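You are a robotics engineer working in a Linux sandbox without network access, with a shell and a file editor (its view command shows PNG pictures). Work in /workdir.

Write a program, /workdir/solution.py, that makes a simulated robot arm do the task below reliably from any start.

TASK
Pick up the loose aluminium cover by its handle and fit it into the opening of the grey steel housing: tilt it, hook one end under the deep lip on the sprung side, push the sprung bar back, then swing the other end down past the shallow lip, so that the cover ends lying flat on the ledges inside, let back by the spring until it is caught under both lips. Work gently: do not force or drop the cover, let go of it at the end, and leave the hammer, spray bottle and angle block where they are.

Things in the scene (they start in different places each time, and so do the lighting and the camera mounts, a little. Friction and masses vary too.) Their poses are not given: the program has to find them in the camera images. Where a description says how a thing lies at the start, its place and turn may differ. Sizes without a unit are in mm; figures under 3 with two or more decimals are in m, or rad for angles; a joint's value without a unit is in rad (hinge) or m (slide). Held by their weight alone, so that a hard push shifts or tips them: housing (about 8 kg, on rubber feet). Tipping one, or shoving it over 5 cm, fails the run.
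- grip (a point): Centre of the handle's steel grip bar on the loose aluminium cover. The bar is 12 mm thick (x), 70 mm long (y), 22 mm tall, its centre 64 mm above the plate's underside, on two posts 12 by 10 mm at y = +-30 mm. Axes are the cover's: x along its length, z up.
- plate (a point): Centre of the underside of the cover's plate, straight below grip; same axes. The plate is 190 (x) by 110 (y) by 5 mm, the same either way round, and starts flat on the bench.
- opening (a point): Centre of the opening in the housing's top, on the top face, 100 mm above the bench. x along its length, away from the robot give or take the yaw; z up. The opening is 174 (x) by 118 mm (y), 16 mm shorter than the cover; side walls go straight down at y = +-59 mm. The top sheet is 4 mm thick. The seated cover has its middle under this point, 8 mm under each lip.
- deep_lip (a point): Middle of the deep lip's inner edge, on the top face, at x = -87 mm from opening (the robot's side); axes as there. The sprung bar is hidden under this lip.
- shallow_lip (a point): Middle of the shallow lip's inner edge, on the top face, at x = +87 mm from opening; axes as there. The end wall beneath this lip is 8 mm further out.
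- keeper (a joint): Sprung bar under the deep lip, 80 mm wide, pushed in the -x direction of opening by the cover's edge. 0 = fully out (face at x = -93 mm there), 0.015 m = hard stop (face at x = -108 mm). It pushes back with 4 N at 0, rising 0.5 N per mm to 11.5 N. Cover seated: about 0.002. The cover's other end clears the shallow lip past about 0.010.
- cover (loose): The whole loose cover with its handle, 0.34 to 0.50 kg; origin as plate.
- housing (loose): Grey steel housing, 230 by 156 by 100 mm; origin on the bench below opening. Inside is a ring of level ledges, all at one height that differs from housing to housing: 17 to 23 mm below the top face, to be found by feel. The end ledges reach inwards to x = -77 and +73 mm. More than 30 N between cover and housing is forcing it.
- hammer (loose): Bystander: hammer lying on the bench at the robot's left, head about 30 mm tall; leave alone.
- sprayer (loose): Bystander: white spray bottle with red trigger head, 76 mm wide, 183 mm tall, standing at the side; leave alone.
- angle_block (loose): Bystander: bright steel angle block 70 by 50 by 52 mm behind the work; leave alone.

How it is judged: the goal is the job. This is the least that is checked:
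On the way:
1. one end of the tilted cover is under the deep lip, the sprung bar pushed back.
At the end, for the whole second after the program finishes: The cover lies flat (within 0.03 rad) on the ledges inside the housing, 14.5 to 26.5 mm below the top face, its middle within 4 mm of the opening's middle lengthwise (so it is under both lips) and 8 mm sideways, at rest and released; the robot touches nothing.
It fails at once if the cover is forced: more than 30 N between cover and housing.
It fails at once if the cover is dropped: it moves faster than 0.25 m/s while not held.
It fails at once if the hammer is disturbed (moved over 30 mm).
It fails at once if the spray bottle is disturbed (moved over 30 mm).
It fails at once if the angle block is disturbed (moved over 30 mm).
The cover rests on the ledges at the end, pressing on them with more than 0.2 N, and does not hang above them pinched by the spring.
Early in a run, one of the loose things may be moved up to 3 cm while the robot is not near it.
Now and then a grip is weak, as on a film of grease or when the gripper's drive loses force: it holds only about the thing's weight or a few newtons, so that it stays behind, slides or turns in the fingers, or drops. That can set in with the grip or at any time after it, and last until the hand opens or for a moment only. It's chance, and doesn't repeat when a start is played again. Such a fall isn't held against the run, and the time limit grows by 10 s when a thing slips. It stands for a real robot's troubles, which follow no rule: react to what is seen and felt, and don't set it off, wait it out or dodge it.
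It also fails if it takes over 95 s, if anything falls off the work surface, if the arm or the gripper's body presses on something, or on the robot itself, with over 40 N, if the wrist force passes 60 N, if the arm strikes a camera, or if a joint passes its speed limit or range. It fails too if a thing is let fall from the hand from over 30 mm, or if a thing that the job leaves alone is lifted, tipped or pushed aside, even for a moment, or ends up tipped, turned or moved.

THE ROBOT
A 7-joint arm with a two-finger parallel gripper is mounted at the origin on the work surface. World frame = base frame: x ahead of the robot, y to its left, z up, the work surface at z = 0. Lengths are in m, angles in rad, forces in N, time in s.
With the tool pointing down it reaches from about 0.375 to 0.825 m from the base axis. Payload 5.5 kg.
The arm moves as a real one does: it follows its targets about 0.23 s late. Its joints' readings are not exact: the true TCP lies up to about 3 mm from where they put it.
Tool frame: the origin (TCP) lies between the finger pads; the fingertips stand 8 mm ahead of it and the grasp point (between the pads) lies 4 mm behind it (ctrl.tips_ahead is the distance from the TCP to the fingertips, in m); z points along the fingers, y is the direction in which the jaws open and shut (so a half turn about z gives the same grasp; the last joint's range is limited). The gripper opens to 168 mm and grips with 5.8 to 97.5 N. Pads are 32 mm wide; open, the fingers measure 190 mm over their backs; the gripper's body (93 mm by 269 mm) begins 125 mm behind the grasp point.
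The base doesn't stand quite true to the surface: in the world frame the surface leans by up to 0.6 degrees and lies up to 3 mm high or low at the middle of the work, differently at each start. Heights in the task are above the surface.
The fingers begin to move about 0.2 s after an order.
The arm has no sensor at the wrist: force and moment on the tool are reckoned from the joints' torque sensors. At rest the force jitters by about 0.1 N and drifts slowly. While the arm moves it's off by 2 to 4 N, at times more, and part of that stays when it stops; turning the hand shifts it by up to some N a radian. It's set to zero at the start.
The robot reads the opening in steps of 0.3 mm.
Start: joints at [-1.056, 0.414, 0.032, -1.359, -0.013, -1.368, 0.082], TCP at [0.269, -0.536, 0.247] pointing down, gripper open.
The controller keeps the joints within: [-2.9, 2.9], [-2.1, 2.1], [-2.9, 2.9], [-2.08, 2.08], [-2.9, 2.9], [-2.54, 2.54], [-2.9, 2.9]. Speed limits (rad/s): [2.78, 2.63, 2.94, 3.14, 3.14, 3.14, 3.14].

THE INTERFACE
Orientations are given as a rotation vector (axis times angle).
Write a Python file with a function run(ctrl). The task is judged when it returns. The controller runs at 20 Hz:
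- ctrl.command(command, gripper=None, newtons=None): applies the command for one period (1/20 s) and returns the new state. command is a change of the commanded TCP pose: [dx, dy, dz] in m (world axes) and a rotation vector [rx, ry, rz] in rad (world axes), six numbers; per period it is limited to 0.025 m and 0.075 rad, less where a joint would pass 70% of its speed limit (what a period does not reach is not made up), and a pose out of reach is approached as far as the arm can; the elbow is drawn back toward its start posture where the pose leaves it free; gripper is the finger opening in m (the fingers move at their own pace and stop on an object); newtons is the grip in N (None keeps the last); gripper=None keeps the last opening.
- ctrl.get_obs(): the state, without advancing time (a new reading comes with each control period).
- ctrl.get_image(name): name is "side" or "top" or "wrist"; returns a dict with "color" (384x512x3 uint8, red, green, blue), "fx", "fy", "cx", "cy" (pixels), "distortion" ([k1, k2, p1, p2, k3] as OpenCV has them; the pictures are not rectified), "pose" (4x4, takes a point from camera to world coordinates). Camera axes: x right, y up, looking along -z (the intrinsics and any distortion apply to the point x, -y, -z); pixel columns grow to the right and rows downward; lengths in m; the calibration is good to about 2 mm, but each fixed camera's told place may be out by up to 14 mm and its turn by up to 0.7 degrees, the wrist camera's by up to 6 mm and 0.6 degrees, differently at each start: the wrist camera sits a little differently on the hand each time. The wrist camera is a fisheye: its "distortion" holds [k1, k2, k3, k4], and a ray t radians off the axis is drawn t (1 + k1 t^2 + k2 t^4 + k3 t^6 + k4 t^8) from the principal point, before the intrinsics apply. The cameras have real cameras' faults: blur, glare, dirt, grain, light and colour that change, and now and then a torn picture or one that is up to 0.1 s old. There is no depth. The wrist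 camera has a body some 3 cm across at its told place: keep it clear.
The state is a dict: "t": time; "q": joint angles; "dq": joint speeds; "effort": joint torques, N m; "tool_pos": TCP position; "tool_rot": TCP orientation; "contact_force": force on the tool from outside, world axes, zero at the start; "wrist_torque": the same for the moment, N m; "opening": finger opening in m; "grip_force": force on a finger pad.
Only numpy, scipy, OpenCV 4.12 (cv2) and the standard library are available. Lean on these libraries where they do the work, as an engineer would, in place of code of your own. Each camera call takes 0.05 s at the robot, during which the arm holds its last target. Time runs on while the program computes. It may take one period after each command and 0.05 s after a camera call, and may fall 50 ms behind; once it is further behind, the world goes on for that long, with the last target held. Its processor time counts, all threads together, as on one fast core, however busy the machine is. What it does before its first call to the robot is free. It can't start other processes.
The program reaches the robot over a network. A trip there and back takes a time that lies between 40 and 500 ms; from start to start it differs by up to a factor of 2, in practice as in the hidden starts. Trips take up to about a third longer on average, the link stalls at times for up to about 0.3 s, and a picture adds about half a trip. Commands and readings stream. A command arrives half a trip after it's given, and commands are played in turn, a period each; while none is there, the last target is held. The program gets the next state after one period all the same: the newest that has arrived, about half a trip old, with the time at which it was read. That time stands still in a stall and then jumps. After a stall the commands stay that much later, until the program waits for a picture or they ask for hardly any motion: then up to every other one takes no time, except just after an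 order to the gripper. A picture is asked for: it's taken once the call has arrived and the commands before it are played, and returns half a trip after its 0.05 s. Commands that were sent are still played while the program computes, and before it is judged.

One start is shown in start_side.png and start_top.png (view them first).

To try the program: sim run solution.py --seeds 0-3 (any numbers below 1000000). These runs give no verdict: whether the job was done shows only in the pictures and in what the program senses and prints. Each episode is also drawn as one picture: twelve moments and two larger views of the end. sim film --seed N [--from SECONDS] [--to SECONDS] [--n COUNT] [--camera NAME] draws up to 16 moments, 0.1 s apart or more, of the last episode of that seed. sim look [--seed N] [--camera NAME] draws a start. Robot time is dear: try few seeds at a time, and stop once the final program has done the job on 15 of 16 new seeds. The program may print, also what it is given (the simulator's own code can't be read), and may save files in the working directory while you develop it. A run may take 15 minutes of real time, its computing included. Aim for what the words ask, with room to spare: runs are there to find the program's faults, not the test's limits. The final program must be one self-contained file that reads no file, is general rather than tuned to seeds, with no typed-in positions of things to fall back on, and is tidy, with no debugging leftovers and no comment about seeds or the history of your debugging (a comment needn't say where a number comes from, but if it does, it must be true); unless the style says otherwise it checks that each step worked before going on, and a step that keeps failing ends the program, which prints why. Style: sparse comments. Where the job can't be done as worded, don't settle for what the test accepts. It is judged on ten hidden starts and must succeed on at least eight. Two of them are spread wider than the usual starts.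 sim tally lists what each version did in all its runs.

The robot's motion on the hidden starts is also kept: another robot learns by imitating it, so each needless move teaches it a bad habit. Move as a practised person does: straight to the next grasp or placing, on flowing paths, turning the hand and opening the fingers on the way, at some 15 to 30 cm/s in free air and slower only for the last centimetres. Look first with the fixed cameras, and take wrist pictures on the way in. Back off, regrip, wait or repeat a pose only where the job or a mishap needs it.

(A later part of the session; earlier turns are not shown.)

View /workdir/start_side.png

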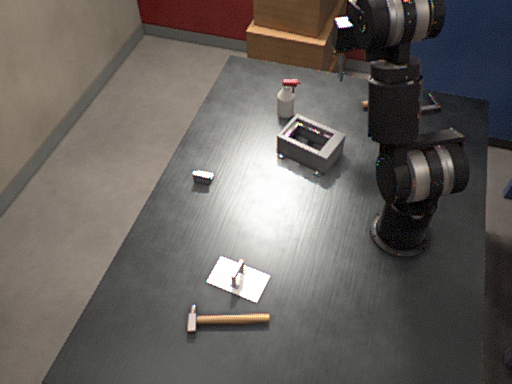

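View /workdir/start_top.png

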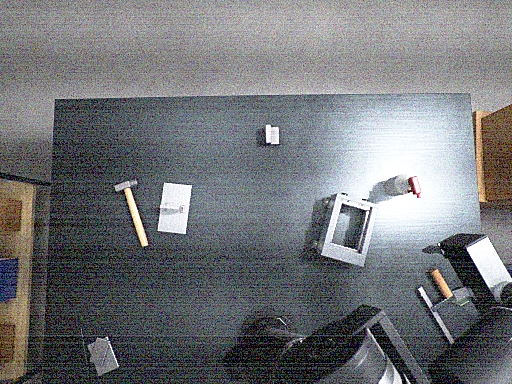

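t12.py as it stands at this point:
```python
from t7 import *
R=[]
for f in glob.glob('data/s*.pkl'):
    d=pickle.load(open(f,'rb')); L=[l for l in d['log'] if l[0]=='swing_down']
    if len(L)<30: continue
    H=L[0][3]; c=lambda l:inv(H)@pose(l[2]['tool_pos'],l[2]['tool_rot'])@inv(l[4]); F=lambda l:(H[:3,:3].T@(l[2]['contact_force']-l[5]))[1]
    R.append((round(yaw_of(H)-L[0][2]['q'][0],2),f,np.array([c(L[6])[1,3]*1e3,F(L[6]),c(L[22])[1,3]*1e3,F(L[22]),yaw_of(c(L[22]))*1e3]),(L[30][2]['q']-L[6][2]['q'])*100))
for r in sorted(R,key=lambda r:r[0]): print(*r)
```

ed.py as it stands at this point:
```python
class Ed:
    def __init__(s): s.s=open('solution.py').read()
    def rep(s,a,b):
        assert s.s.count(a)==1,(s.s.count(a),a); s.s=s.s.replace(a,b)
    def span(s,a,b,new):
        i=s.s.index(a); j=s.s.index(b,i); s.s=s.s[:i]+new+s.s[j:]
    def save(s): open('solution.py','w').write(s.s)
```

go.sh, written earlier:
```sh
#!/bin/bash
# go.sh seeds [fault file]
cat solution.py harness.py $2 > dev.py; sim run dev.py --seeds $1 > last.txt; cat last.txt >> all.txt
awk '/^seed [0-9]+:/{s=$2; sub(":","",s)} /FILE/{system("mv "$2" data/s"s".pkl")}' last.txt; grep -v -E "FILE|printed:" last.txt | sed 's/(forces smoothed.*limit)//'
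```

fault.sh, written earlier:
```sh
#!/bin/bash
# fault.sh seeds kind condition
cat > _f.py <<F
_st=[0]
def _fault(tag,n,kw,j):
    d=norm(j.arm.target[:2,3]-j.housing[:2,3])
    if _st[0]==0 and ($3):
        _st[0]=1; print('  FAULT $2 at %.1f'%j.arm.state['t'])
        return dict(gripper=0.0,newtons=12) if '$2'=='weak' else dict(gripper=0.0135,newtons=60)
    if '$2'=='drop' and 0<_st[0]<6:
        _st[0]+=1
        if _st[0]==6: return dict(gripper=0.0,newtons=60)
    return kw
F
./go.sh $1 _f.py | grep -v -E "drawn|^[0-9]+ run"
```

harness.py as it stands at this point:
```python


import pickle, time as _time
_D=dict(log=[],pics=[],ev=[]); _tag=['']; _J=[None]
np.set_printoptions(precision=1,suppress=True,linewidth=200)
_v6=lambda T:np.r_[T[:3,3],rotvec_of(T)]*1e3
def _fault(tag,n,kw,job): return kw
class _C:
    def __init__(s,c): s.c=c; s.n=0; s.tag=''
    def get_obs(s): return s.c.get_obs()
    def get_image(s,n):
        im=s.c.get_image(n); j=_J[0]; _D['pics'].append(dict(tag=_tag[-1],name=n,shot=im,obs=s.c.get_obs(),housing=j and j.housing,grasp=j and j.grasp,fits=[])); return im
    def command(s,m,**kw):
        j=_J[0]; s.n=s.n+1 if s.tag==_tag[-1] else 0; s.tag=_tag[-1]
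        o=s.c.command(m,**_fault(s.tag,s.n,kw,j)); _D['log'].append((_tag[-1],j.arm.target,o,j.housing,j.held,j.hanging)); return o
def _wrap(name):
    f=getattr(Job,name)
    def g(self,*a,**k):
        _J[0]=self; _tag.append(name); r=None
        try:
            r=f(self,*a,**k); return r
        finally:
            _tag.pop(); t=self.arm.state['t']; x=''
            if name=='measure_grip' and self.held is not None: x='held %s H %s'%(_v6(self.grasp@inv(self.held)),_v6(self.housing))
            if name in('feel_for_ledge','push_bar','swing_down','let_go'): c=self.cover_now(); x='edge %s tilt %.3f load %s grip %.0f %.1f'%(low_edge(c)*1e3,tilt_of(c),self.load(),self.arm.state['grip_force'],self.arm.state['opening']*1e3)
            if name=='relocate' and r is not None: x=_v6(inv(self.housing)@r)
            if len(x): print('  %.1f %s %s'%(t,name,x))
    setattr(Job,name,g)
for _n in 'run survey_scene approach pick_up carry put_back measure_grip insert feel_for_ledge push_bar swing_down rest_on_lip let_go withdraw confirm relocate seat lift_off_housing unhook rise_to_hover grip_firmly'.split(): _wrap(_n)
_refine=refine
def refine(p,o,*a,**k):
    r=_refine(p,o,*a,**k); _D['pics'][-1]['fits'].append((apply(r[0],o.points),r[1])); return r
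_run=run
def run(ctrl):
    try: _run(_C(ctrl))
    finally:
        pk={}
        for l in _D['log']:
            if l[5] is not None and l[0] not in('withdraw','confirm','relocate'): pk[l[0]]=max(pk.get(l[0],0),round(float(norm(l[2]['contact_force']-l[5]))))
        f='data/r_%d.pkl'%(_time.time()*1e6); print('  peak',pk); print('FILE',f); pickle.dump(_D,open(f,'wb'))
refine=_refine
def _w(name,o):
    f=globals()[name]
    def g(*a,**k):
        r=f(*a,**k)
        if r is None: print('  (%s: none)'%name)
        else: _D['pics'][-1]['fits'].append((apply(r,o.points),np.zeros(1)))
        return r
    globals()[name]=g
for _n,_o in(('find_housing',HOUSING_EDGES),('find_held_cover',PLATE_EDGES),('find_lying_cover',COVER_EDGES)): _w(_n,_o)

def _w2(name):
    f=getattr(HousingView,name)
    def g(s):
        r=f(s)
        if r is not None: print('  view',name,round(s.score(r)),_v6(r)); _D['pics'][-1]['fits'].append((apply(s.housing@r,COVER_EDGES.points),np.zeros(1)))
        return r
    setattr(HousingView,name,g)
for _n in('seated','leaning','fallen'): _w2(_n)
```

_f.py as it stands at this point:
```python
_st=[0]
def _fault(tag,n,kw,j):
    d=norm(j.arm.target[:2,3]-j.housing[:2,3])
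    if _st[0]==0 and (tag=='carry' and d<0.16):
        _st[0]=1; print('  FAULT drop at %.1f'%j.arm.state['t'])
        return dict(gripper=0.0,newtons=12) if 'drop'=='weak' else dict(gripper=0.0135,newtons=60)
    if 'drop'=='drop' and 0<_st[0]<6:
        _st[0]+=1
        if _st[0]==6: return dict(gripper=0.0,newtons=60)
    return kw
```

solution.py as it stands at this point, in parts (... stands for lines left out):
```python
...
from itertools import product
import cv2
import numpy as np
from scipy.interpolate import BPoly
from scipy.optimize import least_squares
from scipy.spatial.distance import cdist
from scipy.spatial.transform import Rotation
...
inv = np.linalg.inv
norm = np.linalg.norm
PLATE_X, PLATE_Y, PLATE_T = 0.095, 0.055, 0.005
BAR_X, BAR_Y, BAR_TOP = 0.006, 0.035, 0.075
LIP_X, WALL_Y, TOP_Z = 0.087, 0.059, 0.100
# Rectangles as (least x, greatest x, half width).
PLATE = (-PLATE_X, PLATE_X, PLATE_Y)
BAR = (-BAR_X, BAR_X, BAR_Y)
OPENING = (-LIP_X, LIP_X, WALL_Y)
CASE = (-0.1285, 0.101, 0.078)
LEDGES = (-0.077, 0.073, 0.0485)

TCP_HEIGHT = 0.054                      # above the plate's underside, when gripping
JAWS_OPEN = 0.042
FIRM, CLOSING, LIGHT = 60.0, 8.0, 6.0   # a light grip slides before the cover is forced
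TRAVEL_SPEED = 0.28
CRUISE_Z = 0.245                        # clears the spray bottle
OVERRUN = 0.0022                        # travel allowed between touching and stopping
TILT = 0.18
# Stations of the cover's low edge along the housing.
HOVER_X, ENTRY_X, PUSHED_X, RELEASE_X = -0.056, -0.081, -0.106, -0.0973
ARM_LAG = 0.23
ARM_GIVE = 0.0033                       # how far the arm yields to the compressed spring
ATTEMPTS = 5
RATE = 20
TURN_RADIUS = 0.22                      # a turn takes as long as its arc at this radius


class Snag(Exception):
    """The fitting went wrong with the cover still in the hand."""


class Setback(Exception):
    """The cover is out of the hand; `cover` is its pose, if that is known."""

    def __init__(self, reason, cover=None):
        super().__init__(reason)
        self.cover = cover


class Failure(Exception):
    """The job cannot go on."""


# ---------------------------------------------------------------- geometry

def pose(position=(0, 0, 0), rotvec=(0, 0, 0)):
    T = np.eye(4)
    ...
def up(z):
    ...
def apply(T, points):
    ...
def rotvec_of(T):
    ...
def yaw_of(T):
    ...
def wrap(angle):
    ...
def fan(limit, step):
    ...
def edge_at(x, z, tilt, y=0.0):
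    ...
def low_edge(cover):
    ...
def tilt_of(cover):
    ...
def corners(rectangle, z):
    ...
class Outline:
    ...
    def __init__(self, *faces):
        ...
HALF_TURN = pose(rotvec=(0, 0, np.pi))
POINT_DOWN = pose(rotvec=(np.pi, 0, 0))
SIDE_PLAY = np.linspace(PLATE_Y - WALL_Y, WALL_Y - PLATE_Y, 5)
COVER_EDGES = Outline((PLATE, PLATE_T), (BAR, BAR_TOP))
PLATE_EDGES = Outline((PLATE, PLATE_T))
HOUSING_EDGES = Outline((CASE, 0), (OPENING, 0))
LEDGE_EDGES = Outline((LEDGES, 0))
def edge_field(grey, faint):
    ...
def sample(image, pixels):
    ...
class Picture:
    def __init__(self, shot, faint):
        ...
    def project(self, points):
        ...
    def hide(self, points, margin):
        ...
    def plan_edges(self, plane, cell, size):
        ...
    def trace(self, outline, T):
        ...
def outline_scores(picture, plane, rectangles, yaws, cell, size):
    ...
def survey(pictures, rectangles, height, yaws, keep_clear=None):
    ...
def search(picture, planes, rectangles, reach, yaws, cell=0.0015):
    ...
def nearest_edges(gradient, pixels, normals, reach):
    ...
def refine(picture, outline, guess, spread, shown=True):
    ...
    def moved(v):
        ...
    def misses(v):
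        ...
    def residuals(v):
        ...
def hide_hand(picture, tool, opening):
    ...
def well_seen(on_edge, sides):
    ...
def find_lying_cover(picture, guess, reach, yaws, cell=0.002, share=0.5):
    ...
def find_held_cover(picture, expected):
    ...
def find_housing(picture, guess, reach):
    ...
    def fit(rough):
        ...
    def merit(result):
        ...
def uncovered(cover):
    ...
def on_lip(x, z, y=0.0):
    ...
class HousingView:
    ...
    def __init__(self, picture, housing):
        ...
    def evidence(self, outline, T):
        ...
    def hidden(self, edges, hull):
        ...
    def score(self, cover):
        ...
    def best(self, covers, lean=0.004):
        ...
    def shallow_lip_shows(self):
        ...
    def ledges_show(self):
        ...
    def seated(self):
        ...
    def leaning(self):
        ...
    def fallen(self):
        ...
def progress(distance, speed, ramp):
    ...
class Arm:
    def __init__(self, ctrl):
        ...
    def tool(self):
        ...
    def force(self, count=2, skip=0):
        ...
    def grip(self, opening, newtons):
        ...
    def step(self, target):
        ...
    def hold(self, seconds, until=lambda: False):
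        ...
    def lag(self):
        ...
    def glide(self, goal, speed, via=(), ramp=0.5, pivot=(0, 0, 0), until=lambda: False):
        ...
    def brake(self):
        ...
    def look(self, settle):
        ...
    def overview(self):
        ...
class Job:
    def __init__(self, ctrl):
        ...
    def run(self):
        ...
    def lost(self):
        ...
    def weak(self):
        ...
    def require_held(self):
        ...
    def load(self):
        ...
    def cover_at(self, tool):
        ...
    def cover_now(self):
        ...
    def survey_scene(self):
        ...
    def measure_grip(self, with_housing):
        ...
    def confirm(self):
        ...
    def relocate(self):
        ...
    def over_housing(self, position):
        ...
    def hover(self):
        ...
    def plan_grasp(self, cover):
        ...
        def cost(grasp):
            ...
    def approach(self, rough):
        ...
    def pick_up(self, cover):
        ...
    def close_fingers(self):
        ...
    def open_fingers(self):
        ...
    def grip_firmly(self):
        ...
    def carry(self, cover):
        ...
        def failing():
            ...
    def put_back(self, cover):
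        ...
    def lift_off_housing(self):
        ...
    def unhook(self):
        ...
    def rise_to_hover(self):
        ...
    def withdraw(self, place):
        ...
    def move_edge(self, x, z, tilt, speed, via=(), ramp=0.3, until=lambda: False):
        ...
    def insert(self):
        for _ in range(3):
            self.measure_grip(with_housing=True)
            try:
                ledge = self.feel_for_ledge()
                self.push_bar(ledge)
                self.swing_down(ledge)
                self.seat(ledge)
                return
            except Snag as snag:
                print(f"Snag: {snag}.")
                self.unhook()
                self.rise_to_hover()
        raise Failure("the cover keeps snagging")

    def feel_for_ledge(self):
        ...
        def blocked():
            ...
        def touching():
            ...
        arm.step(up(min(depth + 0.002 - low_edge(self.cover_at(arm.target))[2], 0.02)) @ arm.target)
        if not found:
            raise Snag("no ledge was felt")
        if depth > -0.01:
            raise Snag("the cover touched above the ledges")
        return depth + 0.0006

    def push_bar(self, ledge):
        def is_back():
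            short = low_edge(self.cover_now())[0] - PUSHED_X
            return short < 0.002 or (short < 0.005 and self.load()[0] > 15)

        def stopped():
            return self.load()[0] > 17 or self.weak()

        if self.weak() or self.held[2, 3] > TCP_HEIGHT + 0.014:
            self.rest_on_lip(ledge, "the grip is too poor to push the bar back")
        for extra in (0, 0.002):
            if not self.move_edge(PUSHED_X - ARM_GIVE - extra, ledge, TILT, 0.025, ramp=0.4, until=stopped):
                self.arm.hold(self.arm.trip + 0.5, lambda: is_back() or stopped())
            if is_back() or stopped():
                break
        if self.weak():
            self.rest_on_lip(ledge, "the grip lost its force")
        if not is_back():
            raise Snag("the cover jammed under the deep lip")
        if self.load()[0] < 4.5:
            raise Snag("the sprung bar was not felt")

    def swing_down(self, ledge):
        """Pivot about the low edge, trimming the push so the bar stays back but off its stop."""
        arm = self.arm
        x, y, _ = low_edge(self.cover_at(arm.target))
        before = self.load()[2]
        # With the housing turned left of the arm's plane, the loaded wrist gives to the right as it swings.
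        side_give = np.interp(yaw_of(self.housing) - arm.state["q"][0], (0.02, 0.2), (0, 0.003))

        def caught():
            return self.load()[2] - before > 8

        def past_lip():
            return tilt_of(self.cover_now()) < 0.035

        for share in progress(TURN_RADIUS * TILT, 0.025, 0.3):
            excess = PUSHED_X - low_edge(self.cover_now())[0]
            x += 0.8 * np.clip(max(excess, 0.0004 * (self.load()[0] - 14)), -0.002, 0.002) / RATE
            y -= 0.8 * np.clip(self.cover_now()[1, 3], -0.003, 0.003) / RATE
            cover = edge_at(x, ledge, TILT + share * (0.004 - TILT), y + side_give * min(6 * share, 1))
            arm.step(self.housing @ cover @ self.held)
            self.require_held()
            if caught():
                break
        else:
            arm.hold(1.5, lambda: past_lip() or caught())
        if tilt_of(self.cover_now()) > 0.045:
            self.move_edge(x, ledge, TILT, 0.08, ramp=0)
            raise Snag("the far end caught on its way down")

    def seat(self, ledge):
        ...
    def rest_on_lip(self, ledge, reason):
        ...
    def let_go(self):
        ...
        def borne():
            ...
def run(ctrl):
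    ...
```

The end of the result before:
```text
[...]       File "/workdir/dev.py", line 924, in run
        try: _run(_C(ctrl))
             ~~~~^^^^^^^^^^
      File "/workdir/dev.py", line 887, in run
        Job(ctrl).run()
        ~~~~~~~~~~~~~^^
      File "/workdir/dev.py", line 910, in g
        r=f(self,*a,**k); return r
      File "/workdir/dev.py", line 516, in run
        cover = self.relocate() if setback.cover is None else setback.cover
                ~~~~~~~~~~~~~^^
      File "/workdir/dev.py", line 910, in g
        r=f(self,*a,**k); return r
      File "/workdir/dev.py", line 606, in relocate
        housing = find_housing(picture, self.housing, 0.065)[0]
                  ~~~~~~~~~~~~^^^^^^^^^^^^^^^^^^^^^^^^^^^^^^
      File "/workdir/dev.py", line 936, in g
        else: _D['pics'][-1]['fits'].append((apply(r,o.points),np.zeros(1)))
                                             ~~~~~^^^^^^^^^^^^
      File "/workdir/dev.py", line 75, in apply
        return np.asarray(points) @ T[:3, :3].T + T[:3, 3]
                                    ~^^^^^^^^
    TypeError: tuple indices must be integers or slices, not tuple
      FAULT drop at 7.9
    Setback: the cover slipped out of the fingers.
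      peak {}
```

```bash
cd /workdir; python3 - <<'E'
h=open('harness.py').read()
h=h.replace("""        r=f(*a,**k)
        if r is None: print('  (%s: none)'%name)
        else: _D['pics'][-1]['fits'].append((apply(r,o.points),np.zeros(1)))
        return r""","""        R=r=f(*a,**k)
        if isinstance(R,tuple):
            r=R[0]
            if not R[1] and _tag[-1]=='measure_grip': print('  (poor view)')
        if r is None: print('  (%s: none)'%name)
        else: _D['pics'][-1]['fits'].append((apply(r,o.points),np.zeros(1)))
        return R""")
open('harness.py','w').write(h)
E
./go.sh 17,30 | grep -v drawn; python3 t12.py | grep -E "s17|s30"; grep -q Traceback last.txt || { ./go.sh 29 _g.py; ./fault.sh 27 drop "tag=='carry' and d<0.16"; }
```

```text
seed 17: ran (24.97 s, 0.55 s of it while the program computed)
  peaks : {'wrist_N': 19.02, 'joint_speed': 0.27}
      10.4 measure_grip held [ 0.   1.2 -0.8  0.6  3.1 -6.5] H [ 581.9 -269.7  100.7    4.4    2.5  -81.8]
      15.3 feel_for_ledge edge [-81.4  -0.5 -24. ] tilt 0.181 load [ 1.5 -0.6  3. ] grip 60 11.6
      17.0 push_bar edge [-104.6    0.4  -21.7] tilt 0.183 load [12.5  0.8  1.2] grip 60 11.6
      19.1 swing_down edge [-106.5   -0.8  -21.2] tilt 0.032 load [10.4 -0.8  0.3] grip 60 11.6
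      21.8 let_go edge [-96.6  -1.6 -26.6] tilt 0.004 load [0.5 0.2 3.7] grip 0 21.0
    The cover is seated.
      peak {'feel_for_ledge': 4, 'push_bar': 13, 'swing_down': 13, 'seat': 11, 'let_go': 15}
seed 30: ran (25.2 s, 0.7 s of it while the program computed)
  peaks : {'wrist_N': 14.3, 'joint_speed': 0.32}
      (poor view)
      11.6 measure_grip held [-0.   1.9 -0.2 -0.9 -1.5 -0.2] H [ 491.5 -229.8   95.3   -3.9   -6.4   59.2]
      15.8 feel_for_ledge edge [-81.2  -0.5 -22.2] tilt 0.181 load [0.6 2.2 5.7] grip 60 11.6
      17.4 push_bar edge [-104.2    0.3  -19.8] tilt 0.182 load [10.5  2.4  8.9] grip 60 11.6
      19.5 swing_down edge [-108.3    0.3  -19.7] tilt 0.032 load [8.  0.5 6.4] grip 60 11.6
      22.1 let_go edge [-98.   -0.5 -28.5] tilt -0.003 load [0.9 2.1 4.9] grip 0 25.3
    The cover is seated.
      peak {'feel_for_ledge': 7, 'push_bar': 14, 'swing_down': 17, 'seat': 11, 'let_go': 18}
2 run
0.32 data/s17.pkl [ 0.6  1.  -1.8  2.  -7.1] [  1.2   7.7   1.5  10.8  -5.3 -11.4   6.5]
0.41 data/s30.pkl [ 0.4  3.  -0.8  3.1 -8.4] [ 2.9  6.4  1.   7.2 -6.3 -7.4  9.1]
seed 29: ran (38.15 s, 0.72 s of it while the program computed)
  peaks : {'wrist_N': 15.5, 'joint_speed': 0.28}
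      10.4 measure_grip held [-0.   0.8 -0.8 -2.6 -1.6  8.5] H [ 543.1 -257.7  103.9   -2.8   -1.4 -130.3]
      14.7 feel_for_ledge edge [-81.2  -0.4 -22.5] tilt 0.181 load [ 0.8 -1.4  1.8] grip 60 11.6
      16.3 push_bar edge [-104.1    0.1  -20.3] tilt 0.182 load [ 9.5 -1.1 -0.3] grip 60 11.6
      18.8 let_go edge [-88.9  -0.4 -24.6] tilt 0.138 load [-1.  -1.3  1.8] grip 0 22.4
      view leaning 30 [   5.2   -1.    -8.5   -3.6 -125.4   -4.6]
      view seated 14 [ -1.   -0.2 -17.1   0.5  -0.1   3.6]
    Setback: the cover lies on the shallow lip.
      25.1 measure_grip held [-0.   0.6 -5.4 -2.8 -2.1  8.2] H [ 543.  -258.   103.9   -0.7   -0.6 -130.9]
      29.2 feel_for_ledge edge [-81.3  -0.8 -22.2] tilt 0.181 load [0.5 2.7 6.3] grip 60 11.9
      30.8 push_bar edge [-104.5   -0.   -20. ] tilt 0.182 load [11.  -0.8  3.3] grip 60 11.6
      32.8 swing_down edge [-106.4    1.3  -19.7] tilt 0.034 load [11.4  0.3  1.6] grip 60 11.6
      35.2 let_go edge [-97.4   1.2 -23.9] tilt 0.001 load [0.4 0.2 5.2] grip 0 23.9
    The cover is seated.
      peak {'feel_for_ledge': 7, 'push_bar': 14, 'insert': 11, 'let_go': 16, 'pick_up': 5, 'lift_off_housing': 5, 'unhook': 3, 'rise_to_hover': 4, 'measure_grip': 2, 'swing_down': 12, 'seat': 12}
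seed 29 drawn, picture: /workdir/pics/film_56_29.png
1 run
seed 27: ran (16.34 s, 1.8 s of it while the program computed)
  peaks : {'wrist_N': 15.87, 'joint_speed': 0.28}
      FAULT drop at 7.8
    Setback: the cover slipped out of the fingers.
      (find_lying_cover: none)
      (find_lying_cover: none)
    Stopped: the fixed cameras do not show the cover lying flat.
      peak {}
```

```bash
cd /workdir; python3 -c "
import pickle,cv2,numpy as np
d=pickle.load(open('data/s27.pkl','rb'));P=d['pics'][5:8]
cv2.imwrite('o.png',np.hstack([p['shot']['color'][...,::-1] for p in P]))"
```

View /workdir/o.png

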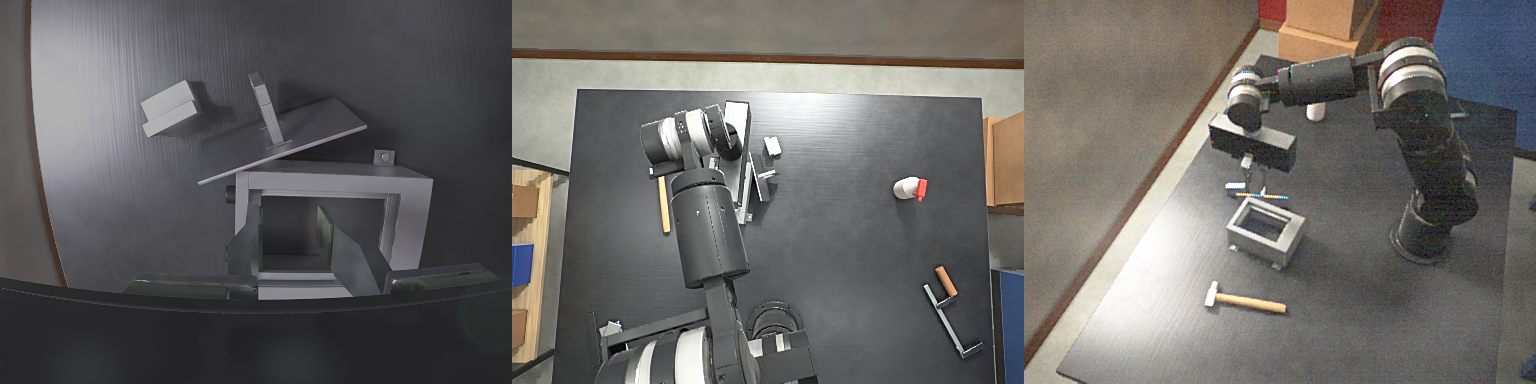

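```bash
cd /workdir; python3 - <<'E'
from ed import *
e=Ed()
e.rep('''                self.push_bar(ledge)
                self.swing_down(ledge)
''','''                tilt = self.pushing_tilt(ledge)
                self.push_bar(ledge, tilt)
                self.swing_down(ledge, tilt)
''')
e.rep("    def push_bar(self, ledge):",'''    def pushing_tilt(self, ledge):
        """Tilting leans the wrist toward the base, so close to the base the push is flatter."""
        for tilt in np.linspace(TILT, min(tilt_of(on_lip(PUSHED_X, ledge)) + 0.03, TILT), 8):
            wrist = apply(self.housing @ edge_at(PUSHED_X, ledge, tilt) @ self.held, (0, 0, -WRIST_BEHIND))
            if norm(wrist[:2]) > WRIST_LEAST_REACH:
                break
        return tilt

    def push_bar(self, ledge, tilt):''')
e.rep("extra, ledge, TILT, 0.025","extra, ledge, tilt, 0.025")
e.rep("def swing_down(self, ledge)","def swing_down(self, ledge, tilt)")
e.rep("TURN_RADIUS * TILT","TURN_RADIUS * tilt"); e.rep("TILT + share * (0.004 - TILT)","tilt + share * (0.004 - tilt)"); e.rep("x, ledge, TILT, 0.08","x, ledge, tilt, 0.08")
e.span("TCP_HEIGHT =","class Snag",'''RATE = 20
ARM_LAG = 0.23
ARM_GIVE = 0.0033                       # how far the arm yields to the compressed spring
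WRIST_BEHIND, WRIST_LEAST_REACH = 0.436, 0.395
TRAVEL_SPEED = 0.28
TURN_RADIUS = 0.22                      # a turn takes as long as its arc at this radius
CRUISE_Z = 0.245                        # clears the spray bottle
OVERRUN = 0.0022                        # travel allowed between touching and stopping

TCP_HEIGHT = 0.054                      # above the plate's underside, when gripping
JAWS_OPEN = 0.042
FIRM, CLOSING, LIGHT = 60.0, 8.0, 6.0   # the two soft grips slide before the cover is forced
TILT = 0.18
# Stations of the cover's low edge along the housing.
HOVER_X, ENTRY_X, PUSHED_X, RELEASE_X = -0.056, -0.081, -0.106, -0.0973
ATTEMPTS = 5


''')
e.save()
E
cat solution.py; awk 'length>120' solution.py
```

```text
"""Hook the aluminium cover under the housing's sprung lip and seat it on the ledges.

Poses are 4x4 matrices. The housing's frame is that of its opening, the cover's that of its plate.
"""
from itertools import product

import cv2
import numpy as np
from scipy.interpolate import BPoly
from scipy.optimize import least_squares
from scipy.spatial.distance import cdist
from scipy.spatial.transform import Rotation

cv2.setNumThreads(1)
inv = np.linalg.inv
norm = np.linalg.norm

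PLATE_X, PLATE_Y, PLATE_T = 0.095, 0.055, 0.005
BAR_X, BAR_Y, BAR_TOP = 0.006, 0.035, 0.075
LIP_X, WALL_Y, TOP_Z = 0.087, 0.059, 0.100

# Rectangles as (least x, greatest x, half width).
PLATE = (-PLATE_X, PLATE_X, PLATE_Y)
BAR = (-BAR_X, BAR_X, BAR_Y)
OPENING = (-LIP_X, LIP_X, WALL_Y)
CASE = (-0.1285, 0.101, 0.078)
LEDGES = (-0.077, 0.073, 0.0485)

RATE = 20
ARM_LAG = 0.23
ARM_GIVE = 0.0033                       # how far the arm yields to the compressed spring
WRIST_BEHIND, WRIST_LEAST_REACH = 0.436, 0.395
TRAVEL_SPEED = 0.28
TURN_RADIUS = 0.22                      # a turn takes as long as its arc at this radius
CRUISE_Z = 0.245                        # clears the spray bottle
OVERRUN = 0.0022                        # travel allowed between touching and stopping

TCP_HEIGHT = 0.054                      # above the plate's underside, when gripping
JAWS_OPEN = 0.042
FIRM, CLOSING, LIGHT = 60.0, 8.0, 6.0   # the two soft grips slide before the cover is forced
TILT = 0.18
# Stations of the cover's low edge along the housing.
HOVER_X, ENTRY_X, PUSHED_X, RELEASE_X = -0.056, -0.081, -0.106, -0.0973
ATTEMPTS = 5


class Snag(Exception):
    """The fitting went wrong with the cover still in the hand."""


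class Setback(Exception):
    """The cover is out of the hand; `cover` is its pose, if that is known."""

    def __init__(self, reason, cover=None):
        super().__init__(reason)
        self.cover = cover


class Failure(Exception):
    """The job cannot go on."""


# ---------------------------------------------------------------- geometry

def pose(position=(0, 0, 0), rotvec=(0, 0, 0)):
    T = np.eye(4)
    T[:3, :3] = Rotation.from_rotvec(rotvec).as_matrix()
    T[:3, 3] = position
    return T


def up(z):
    return pose((0, 0, z))


def apply(T, points):
    return np.asarray(points) @ T[:3, :3].T + T[:3, 3]


def rotvec_of(T):
    return Rotation.from_matrix(T[:3, :3]).as_rotvec()


def yaw_of(T):
    return np.arctan2(T[1, 0], T[0, 0])


def wrap(angle):
    return (angle + np.pi) % (2 * np.pi) - np.pi


def fan(limit, step):
    return np.radians(np.arange(-limit, limit + step / 2, step))


def edge_at(x, z, tilt, y=0.0):
    """Pose of the cover in the housing's frame, given by the lower edge of its -x end."""
    return pose((x, y, z), (0, -tilt, 0)) @ pose((PLATE_X, 0, 0))


def low_edge(cover):
    return apply(cover, (-PLATE_X, 0, 0))


def tilt_of(cover):
    return np.arcsin(cover[2, 0])


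def corners(rectangle, z):
    x0, x1, y = rectangle
    return np.array([[x0, y, z], [x0, -y, z], [x1, -y, z], [x1, y, z]])


class Outline:
    """Points along the sides of level rectangles; each has sides -x, -y, +x, +y in that order."""

    def __init__(self, *faces):
        points, tangents, sides = [], [], []
        for ring in (corners(*face) for face in faces):
            for a, b in zip(ring, np.roll(ring, -1, axis=0)):
                count = int(norm(b - a) / 0.004)
                points.append(np.linspace(a, b, count + 2)[1:-1])
                tangents.append(np.tile((b - a) / norm(b - a), (count, 1)))
                sides.append(np.full(count, len(sides)))
        self.points, self.tangents, self.side = map(np.concatenate, (points, tangents, sides))


HALF_TURN = pose(rotvec=(0, 0, np.pi))
POINT_DOWN = pose(rotvec=(np.pi, 0, 0))
SIDE_PLAY = np.linspace(PLATE_Y - WALL_Y, WALL_Y - PLATE_Y, 5)
COVER_EDGES = Outline((PLATE, PLATE_T), (BAR, BAR_TOP))
PLATE_EDGES = Outline((PLATE, PLATE_T))
HOUSING_EDGES = Outline((CASE, 0), (OPENING, 0))
LEDGE_EDGES = Outline((LEDGES, 0))


# ---------------------------------------------------------------- vision

def edge_field(grey, faint):
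    """Gradient scaled to nearly unit length on edges well above the noise and above `faint`."""
    smooth = cv2.GaussianBlur(grey, (0, 0), 0.9)
    gx, gy = cv2.Sobel(smooth, -1, 1, 0), cv2.Sobel(smooth, -1, 0, 1)
    strength = cv2.magnitude(gx, gy)
    scale = 0.5 * (strength + cv2.dilate(strength, np.ones((3, 3)))) + 1.5 * np.median(strength[::4, ::4]) + faint
    return cv2.merge([gx / scale, gy / scale])


def sample(image, pixels):
    return cv2.remap(image, pixels.astype(np.float32), None, cv2.INTER_LINEAR)


class Picture:
    def __init__(self, shot, faint):
        self.faint = faint
        self.grey = cv2.cvtColor(shot["color"].astype(np.float32), cv2.COLOR_RGB2GRAY)
        self.K = np.array([[shot["fx"], 0, shot["cx"]], [0, shot["fy"], shot["cy"]], [0, 0, 1.0]])
        self.D = np.array(shot["distortion"], float)
        self.lens = cv2.fisheye if len(self.D) == 4 else cv2
        self.pose = np.array(shot["pose"]) @ np.diag([1.0, -1, -1, 1])
        self.usable = np.pad(np.ones_like(self.grey[3:-3, 3:-3]), 3)

    def project(self, points):
        local = apply(inv(self.pose), points).reshape(-1, 1, 3)
        pixels = self.lens.projectPoints(local, np.zeros(3), np.zeros(3), self.K, self.D)[0]
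        return pixels.reshape(*np.shape(points)[:-1], 2)

    def hide(self, points, margin):
        """Ignore what lies behind the convex hull of the points, plus a margin in pixels."""
        hull = cv2.convexHull(self.project(points).round().astype(np.int32))
        cv2.fillConvexPoly(self.usable, hull, 0)
        cv2.polylines(self.usable, [hull], True, 0, 2 * margin)

    def plan_edges(self, plane, cell, size):
        """Edge field of the picture as it falls on the xy plane of a frame, centred on that frame."""
        half = cell * (size - 1) / 2
        grid = np.array([[cell, 0, -half], [0, cell, -half], [0, 0, 0], [0, 0, 1]])
        rays = (inv(self.pose) @ plane @ grid)[:3]
        maps = self.lens.initUndistortRectifyMap(self.K, self.D, inv(rays), np.eye(3), (size, size), cv2.CV_32FC1)
        view = cv2.remap(self.grey, *maps, cv2.INTER_LINEAR, borderMode=cv2.BORDER_REFLECT)
        return edge_field(view, self.faint) * cv2.remap(self.usable, *maps, cv2.INTER_NEAREST)[..., None]

    def trace(self, outline, T):
        """Pixels of an outline at pose T, and the unit normals there."""
        pixels = self.project(apply(T, outline.points))
        step = self.project(apply(T, outline.points + 0.001 * outline.tangents)) - pixels
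        return pixels, step[:, ::-1] * (1, -1) / norm(step, axis=1, keepdims=True)


def outline_scores(picture, plane, rectangles, yaws, cell, size):
    """How well the rectangles' sides match edges, 0 to 1, for each yaw and each cell of the plane."""
    field = picture.plan_edges(plane, cell, size)
    scores = []
    for yaw in yaws:
        turn = cv2.getRotationMatrix2D(((size - 1) / 2,) * 2, np.degrees(yaw), 1)
        along, across = cv2.split(cv2.transform(cv2.warpAffine(field, turn, (size, size)), turn[:, :2]))
        sides = []
        for x0, x1, y in np.array(rectangles) / cell:
            ends = np.abs(cv2.blur(along, (1, (int(2 * y) - 1) | 1)))
            flanks = np.abs(cv2.blur(across, ((int(x1 - x0) - 1) | 1, 1)))
            sides += [np.roll(ends, -round(x), 1) for x in (x0, x1)]
            sides += [np.roll(flanks, (-round(v), -round((x0 + x1) / 2)), (0, 1)) for v in (-y, y)]
        score = (sum(map(np.sqrt, sides)) / len(sides)) ** 2
        scores.append(cv2.warpAffine(score, turn, (size, size), flags=cv2.INTER_LINEAR | cv2.WARP_INVERSE_MAP))
    return np.array(scores)


def survey(pictures, rectangles, height, yaws, keep_clear=None):
    """Rough pose and score of a level outline within reach, where the fixed cameras agree on it."""
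    cell, size, slack = 0.0045, 270, 5
    plane = pose((0.6, 0, height))
    axis = cell * (np.arange(size) - (size - 1) / 2)
    cells = apply(plane, np.dstack([*np.meshgrid(axis, axis), np.zeros((size, size))]))
    radius = np.hypot(cells[..., 0], cells[..., 1])
    allowed = (radius > 0.33) & (radius < 0.87) & (cells[..., 0] > 0.2)
    if keep_clear is not None:
        allowed &= np.any(np.abs(apply(inv(keep_clear), cells)[..., :2]) > (0.15, 0.125), axis=2)
    maps = [outline_scores(p, plane, rectangles, yaws, cell, size) for p in pictures]
    kernel = np.ones((2 * slack + 1,) * 2, np.uint8)
    joint = np.array([sum(cv2.dilate(m[k], kernel) for m in maps) * allowed for k in range(len(yaws))])
    k, row, col = np.unravel_index(joint.argmax(), joint.shape)
    near = np.s_[max(row - slack, 0):row + slack + 1, max(col - slack, 0):col + slack + 1]
    peaks = np.array([m[k][near].max() for m in maps])
    places = [cells[near].reshape(-1, 3)[m[k][near].argmax()] for m in maps]
    return pose(np.average(places, axis=0, weights=peaks ** 2 + 1e-9), (0, 0, yaws[k])), peaks.mean()


def search(picture, planes, rectangles, reach, yaws, cell=0.0015):
    """Best match of an outline, sliding and turning it in each of the planes."""
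    border, span = int(0.155 / cell), int(reach / cell)
    scores = np.array([outline_scores(picture, plane, rectangles, yaws, cell, 2 * (border + span) + 1)
                       for plane in planes])[..., border:-border, border:-border]
    i, k, row, col = np.unravel_index(scores.argmax(), scores.shape)
    return planes[i] @ pose((cell * (col - span), cell * (row - span), 0), (0, 0, yaws[k]))


def nearest_edges(gradient, pixels, normals, reach):
    """Offset along each normal to a near and strong edge, and that edge's strength."""
    step = 0.25
    offsets = np.arange(-reach - step, reach + 1.5 * step, step)
    rays = pixels[:, None] + offsets[:, None] * normals[:, None]
    tangents = normals[:, None, ::-1] * (1, -1)
    mean = np.mean([sample(gradient, rays + s * tangents) for s in (-1.5, -0.5, 0.5, 1.5)], axis=0)
    profile = np.abs(cv2.GaussianBlur((mean * normals[:, None]).sum(axis=2), (9, 1), 2,
                                      borderType=cv2.BORDER_REPLICATE))
    inner = profile[:, 1:-1]
    peaks = inner * ((inner > profile[:, :-2]) & (inner >= profile[:, 2:]))
    best = (np.sqrt(peaks) * np.exp(-0.5 * (offsets[1:-1] / reach) ** 2)).argmax(axis=1)
    return offsets[1:-1][best], peaks[np.arange(len(best)), best]


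def refine(picture, outline, guess, spread, shown=True):
    """Fit a pose to the edges; `spread` is the guess's uncertainty in its own axes.

    Also returns, side by side, how many points lie on an edge and how many are in view.
    """
    smooth = cv2.GaussianBlur(picture.grey, (0, 0), 0.6)
    gradient = cv2.merge([cv2.Sobel(smooth, -1, 1, 0), cv2.Sobel(smooth, -1, 0, 1)]) / 8
    floor = 1.5 * np.median(np.abs(gradient[::4, ::4])) + 0.3
    change = np.zeros(6)

    def moved(v):
        return guess @ pose(v[:3], v[3:])

    def misses(v):
        return ((picture.project(apply(moved(v), outline.points)) - pixels) * normals).sum(axis=1) - offsets

    def residuals(v):
        return np.r_[weights * np.arctan(misses(v) / (0.4 * reach)) * reach, v / spread]

    for reach in (4, 2.5, 1.5):
        pixels, normals = picture.trace(outline, moved(change))
        visible = (sample(picture.usable, pixels[None])[0] > 0.99) & shown
        offsets, strength = nearest_edges(gradient, pixels, normals, reach)
        weights = visible * strength / (strength + 2 * floor)
        change = least_squares(residuals, change, x_scale=spread, max_nfev=8, ftol=1e-3).x
    on_edge = visible & (np.abs(misses(change)) < 0.7) & (strength > floor)
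    return moved(change), np.bincount(outline.side, on_edge), np.bincount(outline.side, visible)


def hide_hand(picture, tool, opening):
    for side in (-1, 1):
        finger = [(x * 0.016, side * (opening / 2 + y * thickness), z)
                  for z, thickness in ((0.008, 0.008), (-0.07, 0.019), (-0.125, 0.019))
                  for x in (-1, 1) for y in (0, 1)]
        picture.hide(apply(tool, finger), 7)
    for y in np.arange(-0.135, 0.13, 0.045):
        picture.hide(apply(tool, list(product((-0.06, 0.016), (y, y + 0.045), (-0.11, -0.15)))), 7)


def well_seen(on_edge, sides):
    """True if each group of sides has at least its number of points on an edge."""
    return all(on_edge[list(group)].sum() >= least for group, least in sides.items())


def find_lying_cover(picture, guess, reach, yaws, cell=0.002, share=0.5):
    """The cover flat on the bench, if at least `share` of its outline in view lies on edges."""
    rough = search(picture, [guess @ up(PLATE_T)], [PLATE], reach, yaws, cell) @ up(-PLATE_T)
    cover, on_edge, visible = refine(picture, COVER_EDGES, rough, (0.01, 0.01, 0.004, 0.004, 0.004, 0.05))
    needed = {(0, 2): 20, (1, 3): 25, (0, 1, 2, 3): max(55, share * visible[:4].sum())}
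    return cover if well_seen(on_edge, needed) else None


def find_held_cover(picture, expected):
    """The cover may have slid or turned between the pads, but stays square to them."""
    for rolls, drops, needed in (([0], (-0.004, 0.002, 0.008), 85),
                                 (fan(18, 6), (0, 0.008, 0.016, 0.024), 65)):
        planes = [expected @ pose((0, 0, PLATE_T - drop), (roll, 0, 0)) for roll in rolls for drop in drops]
        rough = search(picture, planes, [PLATE], 0.012 if len(rolls) == 1 else 0.026, [0]) @ up(-PLATE_T)
        spread = (0.005, 0.005, 0.008, 0.012 if len(rolls) == 1 else 0.06, 0.004, 0.006)
        cover, on_edge, _ = refine(picture, PLATE_EDGES, rough, spread)
        centred = abs((inv(expected) @ cover)[0, 3]) < 0.011
        if centred and well_seen(on_edge, {(0,): 8, (2,): 8, (1, 3): 20, (0, 1, 2, 3): needed}):
            return cover
    return None


def find_housing(picture, guess, reach):
    """The housing's pose (or None), and whether the view was good enough to fit the cover by."""
    def fit(rough):
        return refine(picture, HOUSING_EDGES, rough, (0.01, 0.01, 0.004, 0.003, 0.003, 0.05))

    def merit(result):
        _, on_edge, visible = result
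        return np.sum(np.sqrt(visible) * (on_edge / np.maximum(visible, 1) - 0.3))

    level = pose((*guess[:2, 3], TOP_Z), (0, 0, yaw_of(guess)))
    rough = search(picture, [level], [CASE, OPENING], reach, fan(12, 2), 0.002)
    heights = [rough @ up(z) for z in (-0.005, 0, 0.005)]
    rough = search(picture, heights, [CASE, OPENING], min(reach, 0.025), fan(1, 1))
    # A lip and an outer end look alike, so the match is also tried shifted by each lip's width.
    shifts = [way * width for width in (CASE[0] + LIP_X, CASE[1] - LIP_X) for way in (-1, 1)]
    housing, on_edge, visible = max((fit(rough @ pose((x, 0, 0))) for x in [0] + shifts if abs(x) < reach),
                                    key=merit)
    if not well_seen(on_edge, {(0, 2, 4, 6): 20, (1, 3, 5, 7): 35}):
        return None, False
    # Seen from outside a side wall, the wall's foot can pass for its top.
< truncated lines 337-563 >
...       picture, tool = arm.look(0.3)
            self.require_held()
            expected = tool @ inv(self.grasp)
            cover = find_held_cover(picture, expected)
            clear = cover is not None
            if with_housing:
                picture.hide(apply(cover if clear else expected, PLATE_EDGES.points), 3 if clear else 8)
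                housing, good_view = find_housing(picture, self.housing, 0.065)
                if housing is not None:
                    self.housing = housing
                clear = clear and good_view
            if clear:
                # The jaws centre the bar, so an offset across it is the camera's error.
                correction = pose(-(inv(expected) @ cover)[0, 3] * cover[:3, 0])
                self.held = inv(correction @ cover) @ tool
                if with_housing:
                    self.housing = correction @ self.housing
                self.hanging = arm.state["contact_force"]
                return
            if with_housing:
                arm.glide(self.hover() @ pose(attempt * np.array([-0.015, 0, -0.01])), 0.12)
        raise Failure("the wrist camera does not show the held cover and the housing clearly")

    def confirm(self):
        """Only clear evidence of the cover lying on the shallow lip overrules what was felt."""
        self.withdraw(self.arm.target[:3, 3])
        picture = self.arm.look(0.1)[0]
        housing = find_housing(picture, self.housing, 0.012)[0]
        if housing is not None:
            view = HousingView(picture, housing)
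            if view.shallow_lip_shows() and not view.ledges_show():
                print("The cover is seated.")
                return
            leaning = view.leaning()
            if view.score(leaning) > max(view.score(view.seated()), 20):
                raise Setback("the cover lies on the shallow lip", self.housing @ leaning)
        print("The cover is seated by feel; the picture was too poor to confirm it.")

    def relocate(self):
        """Find the cover again, looking down from where it was last between the fingers."""
        place = next(s["tool_pos"] for s in reversed(self.arm.history) if s["opening"] > BAR_X)
        self.withdraw(place)
        for _ in range(2):
            picture = self.arm.look(0.2)[0]
            if self.over_housing(place):
                housing = find_housing(picture, self.housing, 0.065)[0]
                cover = None if housing is None else HousingView(picture, housing).fallen()
                if cover is not None:
                    self.housing = housing
                    return housing @ cover
            picture.hide(apply(self.housing, np.r_[corners(CASE, 0), corners(CASE, -TOP_Z)]), 1)
            cover = find_lying_cover(picture, pose((*place[:2], 0)), 0.2, fan(88.5, 3), 0.003, 0.7)
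            if cover is not None:
                return cover if norm(cover[:2, 3] - place[:2]) < 0.1 else self.approach(cover)
        return self.approach(self.survey_scene())

    # Fetching

    def over_housing(self, position):
        return norm(position[:2] - self.housing[:2, 3]) < 0.17

    def hover(self):
        """Above the opening, a little to one side so that the camera sees more of it."""
        return self.housing @ edge_at(HOVER_X, 0.028, TILT, -0.027 * self.grasp[1, 0]) @ self.grasp

    def plan_grasp(self, cover):
        """Choose the cover's leading end and the hand's way round for the least turning within reach."""
        if abs(wrap(yaw_of(cover) - yaw_of(self.housing))) > np.pi / 2:
            cover = cover @ HALF_TURN
        tool, roll = self.arm.tool, self.arm.state["q"][6]

        def cost(grasp):
            first = wrap(yaw_of(cover @ grasp) - yaw_of(tool))
            second = first + wrap(yaw_of(self.housing) - yaw_of(cover))
            rolls = [roll - turn + np.arctan2(T[1, 3], T[0, 3]) - np.arctan2(tool[1, 3], tool[0, 3])
                     for turn, T in ((first, cover), (second, self.housing))]
            return abs(first) + 100 * max(np.abs(rolls).max() - 2.7, 0)

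        self.grasp = min((pose((0, 0, TCP_HEIGHT), (0, 0, way * np.pi / 2)) @ POINT_DOWN for way in (-1, 1)),
                         key=cost)
        return cover

    def approach(self, rough):
        arm = self.arm
        rough = self.plan_grasp(rough)
        goal = up(0.08) @ rough @ self.grasp
        start, end = arm.target[:3, 3], goal[:3, 3]
        height = max(start[2], CRUISE_Z)
        middle = (start[:2] + end[:2]) / 2
        middle *= max(1, min(norm(start[:2]), 0.5) / norm(middle))
        arm.grip(JAWS_OPEN, LIGHT)
        arm.glide(goal, TRAVEL_SPEED, via=[(*start[:2], height), (*middle, height), (*end[:2], height)])
        for attempt in range(4):
            if attempt > 1:
                arm.glide(arm.target @ pose((-0.03, 0, -0.04)), 0.15)
            cover = find_lying_cover(arm.look(0.1)[0], rough, 0.065, fan(20, 2.5))
            if cover is not None:
                return cover
        raise Failure("the wrist camera does not show the cover")

    def pick_up(self, cover):
        arm = self.arm
        cover = self.plan_grasp(cover)
        self.held = self.grasp
        goal = cover @ self.grasp
        drop = arm.target[2, 3] - goal[2, 3]
        via = [apply(goal, (0, 0, -max(0.05, drop - 0.03)))] * 2 if drop > 0.04 else []
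        before = arm.state["contact_force"][2]
        if arm.glide(goal, 0.16, via, until=lambda: arm.force()[2] - before > 15):
            raise Setback("the fingers met something on the way down")
        if cover[2, 3] < TOP_Z / 2:
            self.grip_firmly()
            self.carry(cover)
        else:
            self.lift_off_housing()

    def close_fingers(self):
        """Close softly, so that the cover can centre itself between the pads."""
        arm = self.arm
        arm.grip(0, CLOSING)
        if not arm.hold(2.5, lambda: arm.state["opening"] < 0.016) or self.lost():
            self.open_fingers()
            raise Setback("the fingers did not close on the handle")

    def open_fingers(self):
        arm = self.arm
        arm.grip(JAWS_OPEN, LIGHT)
        if not arm.hold(2.5, lambda: arm.state["opening"] > 0.018):
            raise Failure("the fingers do not open")

    def grip_firmly(self):
        arm = self.arm
        for _ in range(4):
            self.close_fingers()
            arm.grip(0, FIRM)
            if arm.hold(arm.trip + 0.5, lambda: arm.state["grip_force"] > 0.8 * FIRM):
                return
            self.require_held()
            print("The grip is weak; gripping again.")
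            self.open_fingers()
        raise Failure("the gripper does not reach its force")

    def carry(self, cover):
        arm = self.arm
        start, goal = arm.target[:3, 3], self.hover()
        corner = (*start[:2], goal[2, 3] + 0.01)

        def failing():
            return self.lost() or (self.weak() and norm(arm.target[:2, 3] - start[:2]) < 0.04)

        if arm.glide(goal, TRAVEL_SPEED, via=[corner, corner], ramp=0.6, until=failing):
            arm.brake()
            self.put_back(cover)

    def put_back(self, cover):
        arm = self.arm
        self.require_held()
        goal = up(0.035) @ cover @ self.grasp
        arm.glide(goal, 0.15, via=[(*goal[:2, 3], arm.target[2, 3])], until=self.lost)
        self.require_held()
        self.measure_grip(with_housing=False)
        arm.glide(up(0.003) @ cover @ self.held, 0.03, ramp=0.3, until=lambda: self.lost() or self.load()[2] > 7)
        self.require_held()
        self.let_go()
        raise Setback("the grip lost its force", cover)

    def lift_off_housing(self):
        """The grip stays soft until the cover is clear, so that it cannot be pressed into the housing."""
        arm = self.arm
        arm.hold(0.3)
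        self.close_fingers()
        self.unhook()
        arm.hold(ARM_LAG)
        arm.grip(0, FIRM)
        self.rise_to_hover()

    def unhook(self):
        x, _, z = low_edge(self.cover_at(self.arm.target))
        slide = max(ENTRY_X + 0.006 - x, 0) if z < -0.004 else 0
        self.arm.glide(pose(slide * self.housing[:3, 0] + (0, 0, 0.006)) @ self.arm.target, 0.03, ramp=0.2)

    def rise_to_hover(self):
        start, goal = self.arm.target[:3, 3], self.hover()
        corner = (*start[:2], max(goal[2, 3], start[2] + 0.02))
        self.arm.glide(goal, 0.1, via=[corner, corner], until=self.lost)
        self.require_held()

    def withdraw(self, place):
        """Move with open fingers to a viewpoint above a place."""
        arm = self.arm
        arm.grip(JAWS_OPEN, LIGHT)
        start = arm.target[:3, 3]
        height = TCP_HEIGHT + 0.065 + TOP_Z * (self.over_housing(start) or self.over_housing(place))
        goal = pose((*place[:2], height), (0, 0, yaw_of(arm.target))) @ POINT_DOWN
        arm.glide(goal, 0.18, via=[(*start[:2], max(height, start[2]))])
        arm.hold(1.5, lambda: arm.state["opening"] > JAWS_OPEN - 0.003)

    # Fitting

    def move_edge(self, x, z, tilt, speed, via=(), ramp=0.3, until=lambda: False):
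        goal = self.housing @ edge_at(x, z, tilt) @ self.held
        stopped = self.arm.glide(goal, speed, [apply(self.housing, p) for p in via], ramp,
                                 low_edge(inv(self.held)), lambda: self.lost() or until())
        self.require_held()
        return stopped

    def insert(self):
        for _ in range(3):
            self.measure_grip(with_housing=True)
            try:
                ledge = self.feel_for_ledge()
                tilt = self.pushing_tilt(ledge)
                self.push_bar(ledge, tilt)
                self.swing_down(ledge, tilt)
                self.seat(ledge)
                return
            except Snag as snag:
                print(f"Snag: {snag}.")
                self.unhook()
                self.rise_to_hover()
        raise Failure("the cover keeps snagging")

    def feel_for_ledge(self):
        """Lower the low end onto the ledge; returns the height at which it just skims it."""
        arm = self.arm

        def blocked():
            return self.load()[2] > 8

        def touching():
            rise = arm.force()[2] - arm.force(8, skip=6)[2]
            return blocked() or (arm.lag() < 0.005 and (rise > 2.5 or self.load()[2] > 5))

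        found = (self.move_edge(ENTRY_X + 0.002, -0.012, TILT, 0.06, via=[(ENTRY_X + 0.005, 0, 0.016)] * 2,
                                ramp=0.4, until=blocked)
                 or self.move_edge(ENTRY_X - 0.002, -0.029, TILT, OVERRUN / (ARM_LAG + arm.trip),
                                   ramp=0, until=touching))
        depth = low_edge(self.cover_now())[2]
        arm.step(up(min(depth + 0.002 - low_edge(self.cover_at(arm.target))[2], 0.02)) @ arm.target)
        if not found:
            raise Snag("no ledge was felt")
        if depth > -0.01:
            raise Snag("the cover touched above the ledges")
        return depth + 0.0006

    def pushing_tilt(self, ledge):
        """Tilting leans the wrist toward the base, so close to the base the push is flatter."""
        for tilt in np.linspace(TILT, min(tilt_of(on_lip(PUSHED_X, ledge)) + 0.03, TILT), 8):
            wrist = apply(self.housing @ edge_at(PUSHED_X, ledge, tilt) @ self.held, (0, 0, -WRIST_BEHIND))
            if norm(wrist[:2]) > WRIST_LEAST_REACH:
                break
        return tilt

    def push_bar(self, ledge, tilt):
        def is_back():
            short = low_edge(self.cover_now())[0] - PUSHED_X
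            return short < 0.002 or (short < 0.005 and self.load()[0] > 15)

        def stopped():
            return self.load()[0] > 17 or self.weak()

        if self.weak() or self.held[2, 3] > TCP_HEIGHT + 0.014:
            self.rest_on_lip(ledge, "the grip is too poor to push the bar back")
        for extra in (0, 0.002):
            if not self.move_edge(PUSHED_X - ARM_GIVE - extra, ledge, tilt, 0.025, ramp=0.4, until=stopped):
                self.arm.hold(self.arm.trip + 0.5, lambda: is_back() or stopped())
            if is_back() or stopped():
                break
        if self.weak():
            self.rest_on_lip(ledge, "the grip lost its force")
        if not is_back():
            raise Snag("the cover jammed under the deep lip")
        if self.load()[0] < 4.5:
            raise Snag("the sprung bar was not felt")

    def swing_down(self, ledge, tilt):
        """Pivot about the low edge, trimming the push so the bar stays back but off its stop."""
        arm = self.arm
        x, y, _ = low_edge(self.cover_at(arm.target))
        before = self.load()[2]
        # With the housing turned left of the arm's plane, the loaded wrist gives to the right as it swings.
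        side_give = np.interp(yaw_of(self.housing) - arm.state["q"][0], (0.02, 0.2), (0, 0.003))

        def caught():
            return self.load()[2] - before > 8

        def past_lip():
            return tilt_of(self.cover_now()) < 0.035

        for share in progress(TURN_RADIUS * tilt, 0.025, 0.3):
            excess = PUSHED_X - low_edge(self.cover_now())[0]
            x += 0.8 * np.clip(max(excess, 0.0004 * (self.load()[0] - 14)), -0.002, 0.002) / RATE
            y -= 0.8 * np.clip(self.cover_now()[1, 3], -0.003, 0.003) / RATE
            cover = edge_at(x, ledge, tilt + share * (0.004 - tilt), y + side_give * min(6 * share, 1))
            arm.step(self.housing @ cover @ self.held)
            self.require_held()
            if caught():
                break
        else:
            arm.hold(1.5, lambda: past_lip() or caught())
        if tilt_of(self.cover_now()) > 0.045:
            self.move_edge(x, ledge, tilt, 0.08, ramp=0)
            raise Snag("the far end caught on its way down")

    def seat(self, ledge):
        """Let the spring bring the cover back under the shallow lip, and leave it on the ledges."""
        self.move_edge(RELEASE_X, ledge - 0.0004, -0.002, 0.025)
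        if self.let_go() > 0.0134:
            raise Setback("the cover stayed tilted in the fingers", self.housing @ on_lip(0.002 - PLATE_X, ledge))

    def rest_on_lip(self, ledge, reason):
        """Ease off the spring and lay the cover on the ledge and the shallow lip, to grip it afresh."""
        x = ENTRY_X - 0.002
        resting = on_lip(x, ledge)
        self.move_edge(x, ledge, tilt_of(resting) + 0.015, 0.025)
        self.let_go()
        raise Setback(reason, self.housing @ resting)

    def let_go(self):
        """Press the cover lightly onto what lies beneath it and open; returns the jaws' gap while pressing."""
        arm = self.arm

        def borne():
            return self.weak() and self.load()[2] > 7

        arm.grip(0, LIGHT)
        if not arm.glide(up(-0.009) @ arm.target, 0.006, ramp=0, until=borne):
            arm.hold(ARM_LAG + arm.trip, borne)
        gap = arm.state["opening"]
        self.open_fingers()
        return gap


def run(ctrl):
    try:
        Job(ctrl).run()
    except Failure as failure:
        print(f"Stopped: {failure}.")
```

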